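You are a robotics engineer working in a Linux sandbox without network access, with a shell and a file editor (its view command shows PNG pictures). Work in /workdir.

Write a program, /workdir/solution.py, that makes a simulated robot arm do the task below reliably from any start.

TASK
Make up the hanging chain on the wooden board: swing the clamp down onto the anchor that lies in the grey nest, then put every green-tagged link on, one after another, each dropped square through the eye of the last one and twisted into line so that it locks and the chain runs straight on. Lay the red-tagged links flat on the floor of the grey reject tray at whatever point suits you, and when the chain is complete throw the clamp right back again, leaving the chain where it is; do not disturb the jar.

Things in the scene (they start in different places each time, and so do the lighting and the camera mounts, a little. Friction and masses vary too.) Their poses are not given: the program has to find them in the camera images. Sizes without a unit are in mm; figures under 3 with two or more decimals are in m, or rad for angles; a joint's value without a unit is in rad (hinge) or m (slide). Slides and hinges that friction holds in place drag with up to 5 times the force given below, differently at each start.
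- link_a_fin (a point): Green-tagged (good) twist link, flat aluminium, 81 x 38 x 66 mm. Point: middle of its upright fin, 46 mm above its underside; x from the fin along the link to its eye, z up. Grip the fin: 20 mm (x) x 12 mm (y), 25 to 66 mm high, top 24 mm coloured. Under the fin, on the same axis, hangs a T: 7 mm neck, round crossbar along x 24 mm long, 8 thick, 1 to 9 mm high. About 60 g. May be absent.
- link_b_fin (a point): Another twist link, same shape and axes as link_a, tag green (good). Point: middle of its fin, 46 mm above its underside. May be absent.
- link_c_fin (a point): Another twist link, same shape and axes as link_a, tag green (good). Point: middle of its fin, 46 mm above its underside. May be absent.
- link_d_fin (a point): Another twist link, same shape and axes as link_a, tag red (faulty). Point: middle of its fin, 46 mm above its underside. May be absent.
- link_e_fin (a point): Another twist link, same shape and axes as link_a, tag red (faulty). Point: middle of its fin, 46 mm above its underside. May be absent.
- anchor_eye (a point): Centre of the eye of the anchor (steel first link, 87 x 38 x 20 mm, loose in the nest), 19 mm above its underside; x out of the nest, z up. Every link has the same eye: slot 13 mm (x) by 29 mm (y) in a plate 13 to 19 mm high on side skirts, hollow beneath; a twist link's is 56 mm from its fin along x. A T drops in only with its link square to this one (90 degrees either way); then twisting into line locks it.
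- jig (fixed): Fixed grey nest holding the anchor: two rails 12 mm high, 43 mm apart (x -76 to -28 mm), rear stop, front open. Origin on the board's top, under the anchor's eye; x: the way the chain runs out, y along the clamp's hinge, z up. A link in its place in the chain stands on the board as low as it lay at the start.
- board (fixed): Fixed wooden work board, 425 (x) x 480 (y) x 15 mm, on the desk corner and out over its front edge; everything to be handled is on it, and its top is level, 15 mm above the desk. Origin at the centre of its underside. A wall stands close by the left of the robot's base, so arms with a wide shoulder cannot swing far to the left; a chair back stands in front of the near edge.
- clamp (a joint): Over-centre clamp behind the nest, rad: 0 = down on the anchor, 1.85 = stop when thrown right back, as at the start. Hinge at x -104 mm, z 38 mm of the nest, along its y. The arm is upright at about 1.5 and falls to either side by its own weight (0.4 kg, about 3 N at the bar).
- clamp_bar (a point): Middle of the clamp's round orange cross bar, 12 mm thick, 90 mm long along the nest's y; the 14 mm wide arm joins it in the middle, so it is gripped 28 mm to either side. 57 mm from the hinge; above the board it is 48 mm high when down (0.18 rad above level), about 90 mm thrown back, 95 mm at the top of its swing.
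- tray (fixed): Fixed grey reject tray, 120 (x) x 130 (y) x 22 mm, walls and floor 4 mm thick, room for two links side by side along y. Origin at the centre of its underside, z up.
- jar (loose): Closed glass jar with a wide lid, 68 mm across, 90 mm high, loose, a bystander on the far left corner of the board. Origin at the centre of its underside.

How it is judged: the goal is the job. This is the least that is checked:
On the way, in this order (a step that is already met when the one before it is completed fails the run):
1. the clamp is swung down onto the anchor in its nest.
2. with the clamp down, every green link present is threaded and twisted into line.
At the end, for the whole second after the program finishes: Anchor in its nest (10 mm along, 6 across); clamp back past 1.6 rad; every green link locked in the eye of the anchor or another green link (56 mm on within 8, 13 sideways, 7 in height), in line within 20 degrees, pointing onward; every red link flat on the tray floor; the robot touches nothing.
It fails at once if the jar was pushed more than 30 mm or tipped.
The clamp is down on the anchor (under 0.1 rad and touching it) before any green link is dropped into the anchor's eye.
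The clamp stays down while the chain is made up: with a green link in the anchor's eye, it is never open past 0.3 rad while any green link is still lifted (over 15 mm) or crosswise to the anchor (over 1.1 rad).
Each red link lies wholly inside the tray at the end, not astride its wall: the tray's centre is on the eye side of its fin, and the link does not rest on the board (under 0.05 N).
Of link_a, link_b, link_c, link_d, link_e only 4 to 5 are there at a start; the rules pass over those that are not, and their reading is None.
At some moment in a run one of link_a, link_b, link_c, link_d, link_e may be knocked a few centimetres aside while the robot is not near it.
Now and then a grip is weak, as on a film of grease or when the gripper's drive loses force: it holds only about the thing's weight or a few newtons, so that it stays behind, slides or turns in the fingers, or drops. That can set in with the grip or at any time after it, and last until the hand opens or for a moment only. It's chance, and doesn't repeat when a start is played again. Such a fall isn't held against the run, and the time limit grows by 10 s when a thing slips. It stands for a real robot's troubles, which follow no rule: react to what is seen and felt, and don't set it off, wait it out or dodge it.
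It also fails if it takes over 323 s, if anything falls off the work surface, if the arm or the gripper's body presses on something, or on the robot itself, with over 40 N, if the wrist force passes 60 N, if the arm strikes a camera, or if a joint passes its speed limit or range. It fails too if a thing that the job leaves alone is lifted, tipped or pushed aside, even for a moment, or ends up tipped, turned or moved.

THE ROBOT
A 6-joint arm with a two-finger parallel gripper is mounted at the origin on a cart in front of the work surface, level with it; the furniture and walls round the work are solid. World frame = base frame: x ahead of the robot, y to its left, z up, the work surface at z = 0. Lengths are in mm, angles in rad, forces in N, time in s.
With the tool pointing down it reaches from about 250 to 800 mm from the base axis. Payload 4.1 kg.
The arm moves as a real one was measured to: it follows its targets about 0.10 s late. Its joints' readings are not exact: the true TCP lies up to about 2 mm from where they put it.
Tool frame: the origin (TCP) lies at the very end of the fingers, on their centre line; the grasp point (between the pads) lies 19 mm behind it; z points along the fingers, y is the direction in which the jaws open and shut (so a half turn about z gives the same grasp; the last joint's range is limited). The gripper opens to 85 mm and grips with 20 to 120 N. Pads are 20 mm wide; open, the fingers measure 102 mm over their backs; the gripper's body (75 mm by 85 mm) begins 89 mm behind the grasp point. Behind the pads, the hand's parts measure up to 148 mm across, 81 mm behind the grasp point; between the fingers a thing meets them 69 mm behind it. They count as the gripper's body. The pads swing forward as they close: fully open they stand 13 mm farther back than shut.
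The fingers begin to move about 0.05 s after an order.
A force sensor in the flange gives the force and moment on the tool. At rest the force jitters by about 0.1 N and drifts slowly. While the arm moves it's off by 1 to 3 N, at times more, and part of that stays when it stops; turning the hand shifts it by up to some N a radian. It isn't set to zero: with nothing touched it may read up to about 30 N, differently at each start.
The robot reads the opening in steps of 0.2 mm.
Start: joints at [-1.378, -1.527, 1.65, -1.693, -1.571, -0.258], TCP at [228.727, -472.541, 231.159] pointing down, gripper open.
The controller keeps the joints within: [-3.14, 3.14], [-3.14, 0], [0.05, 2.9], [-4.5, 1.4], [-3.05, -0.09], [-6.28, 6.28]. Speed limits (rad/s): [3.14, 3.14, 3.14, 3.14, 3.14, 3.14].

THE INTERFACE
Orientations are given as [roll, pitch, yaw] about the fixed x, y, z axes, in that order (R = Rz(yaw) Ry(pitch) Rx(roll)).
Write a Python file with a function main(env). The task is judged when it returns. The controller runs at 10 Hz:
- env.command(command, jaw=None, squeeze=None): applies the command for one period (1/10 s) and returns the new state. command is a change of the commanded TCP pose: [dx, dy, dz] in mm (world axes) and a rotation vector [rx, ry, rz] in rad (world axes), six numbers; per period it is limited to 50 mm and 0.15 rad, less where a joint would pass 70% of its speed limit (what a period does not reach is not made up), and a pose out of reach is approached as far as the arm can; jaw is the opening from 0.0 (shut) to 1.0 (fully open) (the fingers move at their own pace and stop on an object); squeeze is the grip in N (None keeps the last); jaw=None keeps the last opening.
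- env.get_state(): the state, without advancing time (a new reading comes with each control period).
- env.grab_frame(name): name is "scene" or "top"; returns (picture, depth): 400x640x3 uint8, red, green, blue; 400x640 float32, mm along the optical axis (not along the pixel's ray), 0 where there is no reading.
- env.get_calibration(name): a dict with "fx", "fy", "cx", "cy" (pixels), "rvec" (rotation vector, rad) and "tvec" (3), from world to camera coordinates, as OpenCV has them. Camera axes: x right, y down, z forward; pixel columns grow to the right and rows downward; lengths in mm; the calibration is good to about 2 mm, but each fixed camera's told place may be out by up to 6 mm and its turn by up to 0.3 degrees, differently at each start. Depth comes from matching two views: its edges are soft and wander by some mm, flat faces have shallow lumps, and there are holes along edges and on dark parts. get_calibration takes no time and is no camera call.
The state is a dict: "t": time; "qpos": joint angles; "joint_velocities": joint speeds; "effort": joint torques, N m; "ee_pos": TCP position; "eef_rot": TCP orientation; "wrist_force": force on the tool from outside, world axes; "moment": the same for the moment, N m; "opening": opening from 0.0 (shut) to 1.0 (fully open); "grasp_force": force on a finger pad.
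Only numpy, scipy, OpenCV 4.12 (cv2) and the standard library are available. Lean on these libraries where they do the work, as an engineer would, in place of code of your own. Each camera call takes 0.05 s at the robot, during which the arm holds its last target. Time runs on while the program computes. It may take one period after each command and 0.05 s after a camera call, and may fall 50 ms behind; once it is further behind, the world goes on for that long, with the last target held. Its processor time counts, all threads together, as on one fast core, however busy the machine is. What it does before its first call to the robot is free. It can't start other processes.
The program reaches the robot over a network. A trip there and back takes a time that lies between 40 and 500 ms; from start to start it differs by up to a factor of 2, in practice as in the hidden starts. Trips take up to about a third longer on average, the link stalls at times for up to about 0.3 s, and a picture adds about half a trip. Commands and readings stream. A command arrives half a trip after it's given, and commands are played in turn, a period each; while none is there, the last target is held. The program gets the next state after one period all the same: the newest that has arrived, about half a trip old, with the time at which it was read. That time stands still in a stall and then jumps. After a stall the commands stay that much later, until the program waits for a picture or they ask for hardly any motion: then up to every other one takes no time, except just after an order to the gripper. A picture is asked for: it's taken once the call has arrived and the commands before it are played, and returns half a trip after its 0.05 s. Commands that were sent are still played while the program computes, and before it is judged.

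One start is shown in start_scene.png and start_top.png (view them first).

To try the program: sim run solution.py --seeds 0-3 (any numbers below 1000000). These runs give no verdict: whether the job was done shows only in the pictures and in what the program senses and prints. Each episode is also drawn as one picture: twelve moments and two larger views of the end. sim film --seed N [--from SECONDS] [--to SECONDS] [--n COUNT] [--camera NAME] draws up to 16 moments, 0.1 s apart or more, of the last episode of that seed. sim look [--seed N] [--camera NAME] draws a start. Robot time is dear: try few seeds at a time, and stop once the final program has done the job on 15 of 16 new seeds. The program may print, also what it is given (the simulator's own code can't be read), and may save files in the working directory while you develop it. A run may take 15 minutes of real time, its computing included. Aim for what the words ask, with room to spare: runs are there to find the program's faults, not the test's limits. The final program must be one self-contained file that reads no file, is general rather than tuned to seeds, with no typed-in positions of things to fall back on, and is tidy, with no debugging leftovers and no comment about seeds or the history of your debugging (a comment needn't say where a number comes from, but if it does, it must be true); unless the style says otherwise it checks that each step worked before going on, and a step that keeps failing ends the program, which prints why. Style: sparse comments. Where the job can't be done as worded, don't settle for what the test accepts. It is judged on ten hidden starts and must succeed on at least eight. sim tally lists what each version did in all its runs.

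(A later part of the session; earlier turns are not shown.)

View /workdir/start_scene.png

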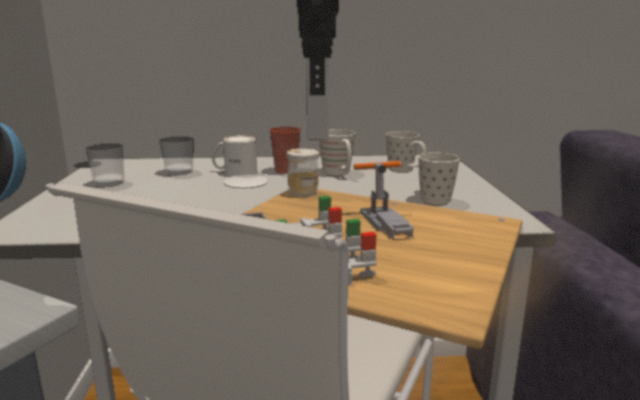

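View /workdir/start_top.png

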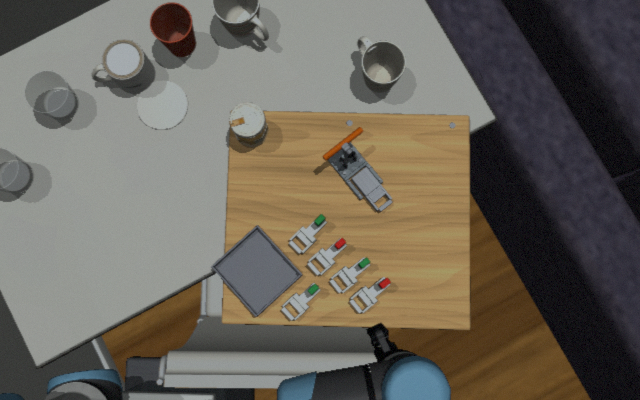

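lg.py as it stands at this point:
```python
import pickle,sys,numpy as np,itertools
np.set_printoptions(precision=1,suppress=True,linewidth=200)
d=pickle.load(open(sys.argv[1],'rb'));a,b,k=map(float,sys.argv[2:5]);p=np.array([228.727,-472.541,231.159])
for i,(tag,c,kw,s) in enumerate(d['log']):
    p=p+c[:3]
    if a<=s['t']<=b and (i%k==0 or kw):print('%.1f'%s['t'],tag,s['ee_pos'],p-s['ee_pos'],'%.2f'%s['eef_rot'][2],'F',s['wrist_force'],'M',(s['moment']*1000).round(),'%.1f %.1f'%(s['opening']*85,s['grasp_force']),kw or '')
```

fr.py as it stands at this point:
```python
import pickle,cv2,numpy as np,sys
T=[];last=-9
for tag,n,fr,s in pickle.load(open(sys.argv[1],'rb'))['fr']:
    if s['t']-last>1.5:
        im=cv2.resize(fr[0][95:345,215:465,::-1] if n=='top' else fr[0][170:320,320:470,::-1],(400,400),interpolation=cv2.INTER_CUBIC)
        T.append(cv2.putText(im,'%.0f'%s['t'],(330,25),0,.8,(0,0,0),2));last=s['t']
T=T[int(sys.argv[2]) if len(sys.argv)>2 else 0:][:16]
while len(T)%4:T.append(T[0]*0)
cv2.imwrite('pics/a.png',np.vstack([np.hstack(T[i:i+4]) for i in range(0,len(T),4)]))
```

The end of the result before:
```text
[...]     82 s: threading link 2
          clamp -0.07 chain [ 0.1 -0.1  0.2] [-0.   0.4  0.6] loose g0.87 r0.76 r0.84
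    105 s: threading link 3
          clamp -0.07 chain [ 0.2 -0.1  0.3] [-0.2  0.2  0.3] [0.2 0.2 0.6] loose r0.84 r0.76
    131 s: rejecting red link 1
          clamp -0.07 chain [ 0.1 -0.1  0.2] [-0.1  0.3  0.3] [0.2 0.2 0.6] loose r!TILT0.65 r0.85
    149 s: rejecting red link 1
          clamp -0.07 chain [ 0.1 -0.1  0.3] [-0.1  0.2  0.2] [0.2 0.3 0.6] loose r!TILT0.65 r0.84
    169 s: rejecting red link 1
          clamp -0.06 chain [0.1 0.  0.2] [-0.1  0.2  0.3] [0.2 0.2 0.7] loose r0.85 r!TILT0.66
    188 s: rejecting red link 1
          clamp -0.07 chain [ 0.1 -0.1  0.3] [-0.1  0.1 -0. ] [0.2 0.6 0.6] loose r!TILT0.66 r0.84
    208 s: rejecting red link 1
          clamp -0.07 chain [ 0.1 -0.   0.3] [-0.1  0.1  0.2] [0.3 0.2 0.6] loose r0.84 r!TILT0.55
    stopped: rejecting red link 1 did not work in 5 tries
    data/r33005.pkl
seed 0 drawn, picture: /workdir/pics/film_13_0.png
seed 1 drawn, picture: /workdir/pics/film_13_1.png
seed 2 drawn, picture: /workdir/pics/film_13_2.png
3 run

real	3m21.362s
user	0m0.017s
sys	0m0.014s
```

```bash
cd /workdir; python3 lg.py data/r34113.pkl 4 19 4; python3 lg.py data/r34113.pkl 25 40 4; python3 lg.py data/r34113.pkl 64 82 4; python3 fr.py data/r34113.pkl; sim film --seed 0 --from 68 --to 84 --n 12 --camera scene
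```

View /workdir/pics/a.png

```text
4.3  [ 478.  -346.5   89. ] [ 0. -0.  0.] -0.85 F [ 1.7 -3.7 -2.6] M [18. 12.  5.] 42.0 0.0 
4.7  [ 478.  -346.5   89. ] [ 0.  0. -3.] -0.85 F [ 1.5 -4.  -2.4] M [15. 19.  0.] 42.0 0.0 
5.1  [ 478.  -346.5   85.3] [-0.   0.  -3.3] -0.85 F [ 1.6 -3.9 -1.9] M [ 12.  18. -10.] 42.0 0.0 
5.5  [ 478.  -346.5   81.3] [-0.   0.  -3.3] -0.85 F [ 1.4 -3.9 -1.8] M [-1.  8. -4.] 42.0 0.0 
5.9  [ 478.  -346.5   77.3] [-0.   0.  -1.3] -0.85 F [ 1.3 -3.9 -2. ] M [ 8.  7. -9.] 42.0 0.0 
6.3  [ 478.  -346.5   76. ] [-0.  -0.  -1.9] -0.85 F [ 1.3 -3.6 -1.8] M [ 15.   7. -17.] 42.0 0.0 
6.7  [ 478.  -346.5   72.6] [-0.   0.  -6.2] -0.85 F [ 1.6 -3.7 -1.2] M [11.  5. -4.] 42.0 0.0 
7.1  [ 478.  -346.5   65.1] [ 0.   0.  -6.4] -0.85 F [ 1.8 -4.2 -1.5] M [12.  2. -2.] 42.0 0.0 
7.5  [ 478.  -346.5   57.2] [ 0.   0.  -6.2] -0.85 F [ 1.3 -3.8 -1.9] M [17.  7. -8.] 42.0 0.0 
7.9  [ 478.  -346.5   51.1] [ 0.  -0.  -0.1] -0.85 F [ 2.1 -4.  -1.9] M [1. 6. 4.] 42.0 0.0 {'jaw': 0.0, 'squeeze': 25.0}
8.3  [ 478.  -346.5   51. ] [-0.  0. -0.] -0.85 F [ 1.6 -4.4 -0.1] M [-136.  278.   48.] 11.3 10.8 
8.7  [ 478.  -346.5   51.1] [-0.  -0.  -0.1] -0.85 F [ 1.8 -3.8 -0.7] M [127.  45.   7.] 10.3 27.8 {'jaw': 0.2823529411764706}
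9.1  [ 478.  -346.5   51. ] [0. 0. 0.] -0.85 F [ 1.9 -4.2 -1.7] M [12.  9.  8.] 24.0 0.0 {'jaw': 0.5882352941176471}
9.4  [ 477.9 -346.4   52.3] [ 0.1 -0.1 33.1] -0.85 F [ 1.6 -4.2 -2. ] M [18. 11.  4.] 47.3 0.0 
9.9  [ 478.2 -346.6   87.6] [-0.1  0.1  1.4] -0.85 F [ 1.5 -4.  -1.9] M [24. 16. -7.] 49.9 0.0 
10.3  [ 478.  -346.5   89. ] [0. 0. 0.] -1.00 F [ 1.8 -4.8 -2.3] M [15.  9. -2.] 49.9 0.0 
10.7  [ 478.  -346.5   89. ] [0. 0. 0.] -1.42 F [-0.6 -6.  -2.6] M [13.  3.  5.] 49.9 0.0 
11.1  [ 478.  -346.5   89. ] [ 0. -0.  0.] -1.91 F [-3.8 -5.7 -1.4] M [ 5. -3. 19.] 49.9 0.0 
11.5  [ 478.  -346.5   89. ] [ 0.  0. -0.] -2.29 F [-4.5 -5.3 -2.1] M [-7. -7. 24.] 49.9 0.0 
11.9  [ 478.  -346.5   89. ] [-0.  0. -0.] -2.42 F [-5.3 -5.  -2.8] M [  0. -15.  43.] 49.9 0.0 
12.3  [ 478.  -346.5   89. ] [ 0. -0. -2.] -2.42 F [-5.1 -5.2 -2.9] M [ -0. -10.  36.] 49.9 0.0 
12.7  [ 478.  -346.5   86.3] [ 0.   0.  -2.3] -2.42 F [-5.3 -4.6 -1.5] M [-12.   7.  38.] 49.9 0.0 
13.1  [ 478.  -346.5   83.4] [-0.  -0.  -3.4] -2.42 F [-5.  -4.9 -1.7] M [-13.   2.  38.] 49.9 0.0 
13.5  [ 478.  -346.5   79.3] [-0.   0.  -3.3] -2.42 F [-5.  -4.8 -1.6] M [-14.   5.  34.] 49.9 0.0 
13.9  [ 478.  -346.5   76.1] [ 0.  -0.  -0.1] -2.42 F [-4.7 -4.7 -2.1] M [-7. -9. 32.] 49.9 0.0 
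14.3  [ 478.  -346.5   76. ] [-0.  -0.  -3.9] -2.42 F [-5.  -4.8 -2.4] M [-0. -6. 32.] 49.9 0.0 
14.7  [ 478.  -346.5   70.7] [-0.   0.  -6.2] -2.42 F [-4.9 -4.8 -2.2] M [-10.  -1.  33.] 49.9 0.0 
15.1  [ 478.  -346.5   63.2] [ 0.   0.  -6.4] -2.42 F [-5.1 -5.4 -1.8] M [-15.  -4.  38.] 49.9 0.0 
15.5  [ 478.  -346.5   55.5] [ 0.   0.  -4.5] -2.42 F [-5.  -5.2 -1.8] M [-5.  6. 42.] 49.9 0.0 
15.8  [ 478.  -346.5   51. ] [ 0. -0. -0.] -2.42 F [-5.8 -4.8 -2.5] M [-1. -6. 32.] 49.9 0.0 {'jaw': 0.0, 'squeeze': 25.0}
15.9  [ 478.  -346.5   51. ] [ 0. -0.  0.] -2.42 F [-5.6 -4.7 -2.5] M [-13.  -1.  37.] 49.9 0.0 
16.2  [ 479.4 -348.1   52.5] [-1.3  1.6 -1.5] -2.42 F [  4.  -14.4   3. ] M [-2969. -2893.   136.] 18.4 28.0 
16.6  [ 479.3 -348.1   52.5] [-1.3  1.6 -1.4] -2.42 F [  4.4 -14.3   3. ] M [-2957. -2899.   130.] 18.4 28.0 {'jaw': 0.3764705882352941}
16.7  [ 479.3 -348.1   52.5] [-1.3  1.6 -1.5] -2.42 F [  4.1 -14.4   3.3] M [-2960. -2896.   125.] 18.4 28.0 
17.1  [ 478.  -346.5   51. ] [-0.  -0.  15.8] -2.42 F [-5.3 -4.8 -1.9] M [-7.  1. 36.] 32.1 0.0 
17.5  [ 477.9 -346.4   77.1] [ 0.1 -0.1 53.8] -2.42 F [-4.9 -4.8 -2.8] M [-4.  3. 42.] 32.1 0.0 
17.9  [ 478.  -346.8  133.8] [-20.9 -10.3   9.4] -2.42 F [-4.6 -4.3 -1.3] M [ 15. -36.  35.] 32.1 0.0 
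18.3  [ 447.4 -362.   146.8] [-69.7 -35.2  26.9] -2.26 F [-3.  -4.1 -2.2] M [ 48. -88.  21.] 32.1 0.0 
18.7  [ 365.  -403.9  178.7] [-80.9 -40.6  31.1] -1.83 F [-1.7 -6.1 -2.4] M [ 8. -8. 30.] 32.1 0.0 
25.0  [ 478.  -346.6   90.2] [ 0.1 -0.1 -1.2] -0.84 F [ 2.6 -4.2 -2.6] M [ 4.  2. -0.] 42.0 0.0 
25.4  [ 478.1 -346.7   89. ] [ 0. -0. -1.] -0.84 F [ 2.1 -3.7 -1.6] M [12.  5.  8.] 42.0 0.0 
25.8  [ 478.1 -346.6   87. ] [ 0. -0. -3.] -0.84 F [ 2.1 -3.7 -1.5] M [ 8. 10.  5.] 42.0 0.0 
26.2  [ 478.1 -346.7   83.2] [ 0.   0.  -3.2] -0.84 F [ 2.  -3.7 -2.1] M [19.  8. -3.] 42.0 0.0 
26.6  [ 478.1 -346.7   79.2] [ 0.   0.  -3.2] -0.84 F [ 1.7 -3.9 -2. ] M [ 8. 16. -3.] 42.0 0.0 
27.0  [ 478.1 -346.6   76. ] [ 0. -0. -0.] -0.84 F [ 1.7 -3.9 -2.1] M [13. 18.  4.] 42.0 0.0 
27.4  [ 478.1 -346.6   76. ] [ 0.  -0.  -3.8] -0.84 F [ 2.1 -3.9 -2.2] M [14.  9. -4.] 42.0 0.0 
27.8  [ 478.1 -346.7   70.9] [ 0.   0.  -6.4] -0.84 F [ 1.8 -3.7 -1.5] M [12.  5.  8.] 42.0 0.0 
28.2  [ 478.1 -346.7   63. ] [-0.  -0.  -6.2] -0.84 F [ 2.4 -4.  -2.1] M [16.  7.  9.] 42.0 0.0 
28.6  [ 478.1 -346.7   55.4] [ 0.  -0.  -4.4] -0.84 F [ 1.9 -3.8 -2.1] M [17. 14.  1.] 42.0 0.0 
28.9  [ 478.1 -346.6   51. ] [ 0. -0.  0.] -0.84 F [ 1.8 -3.7 -2.2] M [14. 10. 11.] 42.0 0.0 {'jaw': 0.0, 'squeeze': 25.0}
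29.0  [ 478.1 -346.7   51. ] [ 0. -0.  0.] -0.84 F [ 2.  -3.7 -2.3] M [18. 11.  5.] 42.0 0.0 
29.4  [ 478.1 -346.7   51.1] [-0.   0.  -0.1] -0.84 F [ 1.6 -3.4 -1.2] M [110. 137.  20.] 10.5 28.3 
29.7  [ 478.1 -346.7   51.1] [ 0.   0.  -0.1] -0.84 F [ 1.7 -3.4 -1. ] M [113. 132.  17.] 10.5 28.3 {'jaw': 0.2823529411764706}
29.8  [ 478.1 -346.7   51.1] [ 0.   0.  -0.1] -0.84 F [ 1.6 -3.4 -1.3] M [110. 131.  15.] 10.5 28.3 
30.1  [ 478.1 -346.6   51. ] [ 0. -0.  0.] -0.84 F [ 1.8 -3.6 -2. ] M [9. 9. 4.] 24.0 0.0 {'jaw': 0.5882352941176471}
30.2  [ 478.1 -346.6   51. ] [-0.  -0.   3.6] -0.84 F [ 1.9 -3.5 -2.3] M [ 7. 17.  2.] 24.0 0.0 
30.6  [ 478.  -346.6   61.3] [ 0.1 -0.1 27.7] -0.84 F [ 1.9 -4.3 -2.6] M [25. 13.  0.] 49.9 0.0 
31.0  [ 478.2 -346.7   89. ] [-0.1  0.   0. ] -0.85 F [ 1.7 -4.3 -2.4] M [21. 11. -2.] 49.9 0.0 
31.4  [ 478.1 -346.7   89. ] [-0.  0. -0.] -1.07 F [ 0.8 -4.9 -1.4] M [13.  8. -3.] 49.9 0.0 
31.8  [ 478.1 -346.6   89. ] [-0. -0.  0.] -1.52 F [-1.2 -5.7 -1.7] M [11.  5.  8.] 49.9 0.0 
32.2  [ 478.1 -346.7   89. ] [ 0.  0. -0.] -2.00 F [-3.8 -5.9 -2.1] M [ 9. -8. 22.] 49.9 0.0 
32.6  [ 478.1 -346.7   89. ] [-0.  0. -0.] -2.34 F [-5.3 -5.1 -2.3] M [-16.   5.  26.] 49.9 0.0 
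33.0  [ 478.1 -346.7   89. ] [0. 0. 0.] -2.41 F [-5.1 -4.7 -2.3] M [-8.  3. 39.] 49.9 0.0 
33.4  [ 478.1 -346.7   89. ] [-0.  0. -3.] -2.41 F [-5.3 -4.7 -2. ] M [-17.  -3.  29.] 49.9 0.0 
33.8  [ 478.1 -346.7   85.3] [ 0.   0.  -3.3] -2.41 F [-5.1 -4.6 -2. ] M [-10.   2.  31.] 49.9 0.0 
34.2  [ 478.1 -346.7   81.3] [ 0.   0.  -3.2] -2.41 F [-5.1 -5.1 -1.8] M [-10.   2.  37.] 49.9 0.0 
34.6  [ 478.1 -346.7   77.4] [-0.   0.  -1.4] -2.41 F [-5.3 -4.6 -1. ] M [-12.  12.  43.] 49.9 0.0 
35.0  [ 478.1 -346.7   76. ] [-0.   0.  -1.9] -2.41 F [-5.3 -5.  -1.9] M [-9.  8. 40.] 49.9 0.0 
35.4  [ 478.1 -346.6   72.8] [ 0.  -0.  -6.4] -2.41 F [-5.  -5.2 -1.5] M [-13.   3.  42.] 49.9 0.0 
35.8  [ 478.1 -346.7   65.1] [-0.   0.  -6.4] -2.41 F [-5.2 -4.2 -1.6] M [-8. 10. 26.] 49.9 0.0 
36.2  [ 478.1 -346.7   57.4] [-0.   0.  -6.4] -2.41 F [-5.4 -4.8 -2.1] M [-17.   5.  35.] 49.9 0.0 
36.6  [ 478.1 -346.6   51. ] [ 0. -0. -0.] -2.41 F [-5.1 -4.9 -2.4] M [-16.  -0.  41.] 49.9 0.0 
36.7  [ 478.1 -346.7   51. ] [ 0.  0. -0.] -2.41 F [-4.7 -4.6 -2.1] M [-12.  -4.  43.] 49.9 0.0 {'jaw': 0.0, 'squeeze': 25.0}
37.0  [ 478.1 -346.6   51. ] [ 0. -0.  0.] -2.41 F [-4.6 -5.  -1.8] M [-16.   6.  40.] 35.5 0.0 
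37.4  [ 479.4 -348.1   52.3] [-1.3  1.4 -1.3] -2.41 F [  4.1 -13.2   1.7] M [-2594. -2910.    71.] 18.4 28.1 
37.5  [ 479.4 -348.1   52.3] [-1.3  1.4 -1.3] -2.41 F [  4.5 -13.2   1.8] M [-2590. -2905.    69.] 18.4 28.1 {'jaw': 0.3764705882352941}
37.8  [ 478.2 -346.8   51.2] [-0.1  0.1 -0.2] -2.41 F [-5.  -4.5 -2.1] M [18. 26. 31.] 30.5 0.0 
38.2  [ 478.  -346.5   54.7] [ 0.2 -0.2 47.6] -2.41 F [-4.2 -4.7 -3.8] M [ 4. -0. 42.] 32.1 0.0 
38.6  [ 478.3 -346.8  115. ] [-2.6 -1.  21. ] -2.41 F [-4.4 -4.7 -1.8] M [-15. -16.  42.] 32.1 0.0 
38.9  [ 476.5 -347.6  135.6] [-53.8 -27.   20.8] -2.40 F [-4.4 -4.6 -2.5] M [  44. -105.   44.] 32.1 0.0 
39.4  [ 429.2 -371.3  153.7] [-100.1  -50.6   38.8] -2.15 F [-3.8 -4.6 -2.7] M [  73. -142.   23.] 32.1 0.0 
39.8  [ 334.8 -419.4  190.3] [-85.1 -42.6  32.7] -1.67 F [-2.6 -5.5 -1.9] M [ 1. 17. 11.] 32.1 0.0 
64.3  [ 402.5 -437.7   86.2] [-0.   0.  -3.1] -0.89 F [ 1.4 -4.8 -1.8] M [ 1.  3. -3.] 25.9 0.0 
64.7  [ 402.5 -437.7   82.1] [ 0.   0.  -3.1] -0.89 F [ 1.7 -4.3 -1.5] M [-0.  2.  2.] 25.9 0.0 
65.1  [ 402.5 -437.7   78.2] [ 0.   0.  -2.1] -0.89 F [ 1.9 -3.9 -1.4] M [6. 7. 3.] 25.9 0.0 
65.5  [ 402.5 -437.7   76. ] [-0. -0.  0.] -0.89 F [ 1.8 -3.7 -1.5] M [-2.  7.  8.] 25.9 0.0 
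65.9  [ 402.5 -437.8   74.2] [-0.   0.  -5.9] -0.89 F [ 1.  -4.  -1.5] M [ 7.  3. -2.] 25.9 0.0 
66.2  [ 402.5 -437.7   67.2] [-0.   0.  -6.6] -0.89 F [ 1.5 -4.2 -1.8] M [9. 4. 8.] 25.9 0.0 
66.7  [ 402.5 -437.7   58.9] [ 0. -0. -6.] -0.89 F [ 1.5 -4.  -1.6] M [2. 3. 1.] 25.9 0.0 
67.0  [ 402.5 -437.7   51.6] [ 0.  -0.  -0.5] -0.89 F [ 1.2 -4.6 -1.9] M [ 9. -1. -1.] 25.9 0.0 
67.2  [ 402.5 -437.7   51. ] [ 0. -0. -0.] -0.89 F [ 1.6 -4.3 -1.4] M [10.  5. -4.] 25.9 0.0 {'jaw': 0.0, 'squeeze': 25.0}
67.5  [ 402.5 -437.8   51.1] [-0.  0. -0.] -0.89 F [ 1.  -3.8 -0.5] M [151. 127.   8.] 10.5 27.9 
67.9  [ 402.5 -437.8   51.1] [0.  0.  8.4] -0.89 F [ 1.3 -4.6 -0.4] M [79. 78. -0.] 10.5 27.9 
68.2  [ 402.4 -437.6   64.7] [ 0.1 -0.1 20.3] -0.89 F [ 1.9 -4.1 -2.7] M [-10. -15.   2.] 10.5 27.7 
68.7  [ 402.5 -437.7   84.9] [-0.   0.   0.1] -0.89 F [ 1.6 -4.1 -2.2] M [ 4. -9. -7.] 10.5 27.7 
69.1  [ 402.6 -437.8   84.9] [ 15.4 -11.1   0.1] -0.89 F [ 1.4 -4.2 -3.1] M [20. 27. -6.] 10.5 27.7 
69.5  [ 425.  -453.9   85.1] [ 32.1 -23.1  -0.1] -0.83 F [ 1.5 -4.  -3.2] M [14. 12. -7.] 10.5 27.7 
69.9  [ 460.4 -479.4   84.9] [ 3.8 -2.8  0.1] -0.75 F [ 2.5 -3.7 -2.9] M [-77. -99.  -4.] 10.5 27.7 
70.3  [ 464.2 -482.1   84.9] [2.4 0.5 0.1] -0.74 F [ 2.1 -3.5 -2.6] M [ -2. -12.  -3.] 10.5 27.7 
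70.7  [ 471.4 -480.4   85. ] [35.5  9.   0. ] -0.74 F [ 1.  -3.5 -2.9] M [-23.  88.  -7.] 10.5 27.7 
71.0  [ 512.8 -470.    85. ] [13.2  3.3 -0. ] -0.74 F [ 1.9 -3.7 -2.1] M [  8. -87.  -4.] 10.5 27.7 
71.5  [ 526.  -466.6   84.9] [ 0.  -0.   0.1] -0.74 F [ 1.7 -3.7 -3.1] M [ -5.  -5. -11.] 10.5 27.7 
72.4  [ 526.  -466.7   83.4] [-0.   0.  -9.4] -0.74 F [ 1.8 -3.5 -2.4] M [ 5. -9. -2.] 10.5 27.7 
72.8  [ 525.9 -466.6   73.9] [ 0.  -0.   0.1] -0.74 F [ 2.3 -3.8 -2.4] M [-18. -19.   5.] 10.5 27.7 
73.2  [ 526.  -466.6   73.9] [ 0. -0. -2.] -0.74 F [ 2.5 -3.6 -2.1] M [-17. -17.   2.] 10.5 27.7 
73.6  [ 526.  -466.7   71.6] [ 0.  -0.  -2.4] -0.74 F [ 2.  -3.4 -2.5] M [-3. -7.  0.] 10.5 27.7 
74.0  [ 525.9 -466.6   68.8] [ 0.  -0.  -2.4] -0.74 F [ 2.6 -3.4 -2.5] M [-11. -14.   6.] 10.5 27.7 
74.4  [ 525.9 -466.7   65.9] [ 0.1 -0.  -2.3] -0.74 F [ 2.1 -3.7 -2.2] M [-3. -6.  2.] 10.5 27.7 
74.8  [ 526.  -466.6   63.2] [ 0.  -0.  -2.3] -0.74 F [ 2.  -3.6 -2.4] M [-16. -11.   0.] 10.5 27.7 
75.2  [ 526.  -466.6   60.3] [ 0.  -0.  -2.3] -0.74 F [ 2.4 -3.6 -2.5] M [-11. -16.   7.] 10.5 27.7 
75.6  [ 526.  -466.6   57.6] [ 0.  -0.  -2.3] -0.74 F [ 2.3 -3.5 -1.5] M [-16. -21.   2.] 10.5 27.7 
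76.0  [ 525.9 -466.7   54.8] [ 0.  -0.  -2.3] -0.74 F [ 2.3 -3.5 -2.2] M [-11. -20.   4.] 10.5 27.7 
76.9  [ 525.9 -466.6   52.4] [ 0.  -0.   0.1] -0.74 F [ 2.2 -3.8 -2.8] M [-4. -8.  4.] 10.5 27.7 
77.3  [ 526.  -466.6   52.4] [ 0.  -0.   0.1] -0.72 F [ 2.1 -3.8 -1.9] M [-4. -8. -5.] 10.5 27.7 
77.7  [ 525.9 -466.6   52.4] [ 0.  -0.1  0.1] -0.47 F [ 2.5 -2.8 -3.2] M [ 4.  2. -8.] 10.5 27.7 
78.1  [ 526.  -466.6   52.4] [ 0.  -0.   0.1] -0.20 F [ 2.2 -0.9 -2.7] M [ -3. -12.  -3.] 10.5 27.7 
78.5  [ 525.9 -466.6   52.4] [ 0.  -0.   0.1] 0.08 F [ 2.4  0.1 -1.7] M [-59.   9.  12.] 10.5 27.7 
78.9  [ 525.9 -466.9   52.5] [0.1 0.2 0. ] 0.34 F [ 1.4 -0.2 -2.3] M [-519.  136.   12.] 10.5 27.7 
79.3  [ 525.8 -467.    52.5] [ 0.2  0.3 -0. ] 0.63 F [ 0.5  0.4 -2.5] M [-785.  205.   22.] 10.5 27.7 
79.7  [ 525.8 -467.    52.5] [ 0.2  0.4 -1.2] 0.83 F [-0.2  0.6 -2.5] M [-805.  253.   31.] 10.5 27.7 
79.8  [ 525.8 -467.1   52.5] [ 0.2  0.4 -1.2] 0.83 F [-0.4  0.3 -2.2] M [-833.  239.   33.] 10.5 27.7 {'jaw': 0.2823529411764706}
80.1  [ 525.9 -466.7   51.4] [ 0.1  0.1 -0.1] 0.83 F [ 0.8  3.2 -1.9] M [14. 23. 46.] 20.0 0.0 
80.5  [ 526.  -466.7   51.3] [-0.  -0.  32.5] 0.83 F [ 0.6  3.5 -2. ] M [-5. 22. 47.] 24.0 0.0 
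80.9  [ 526.  -466.7   83. ] [ 0. -0. 52.] 0.83 F [ 1.   3.4 -3.2] M [-10.  34.  40.] 24.0 0.0 
81.3  [ 525.6 -466.8  134.9] [-21.2  -0.3   7.1] 0.83 F [ 0.8  2.8 -1.5] M [-1. 14. 38.] 24.0 0.0 
81.7  [ 500.9 -467.2  143.1] [-55.2  -1.1  17.9] 0.66 F [ 1.1  2.5 -1.4] M [ 7.  0. 37.] 24.0 0.0 
picture: /workdir/pics/part_2_0.png
```

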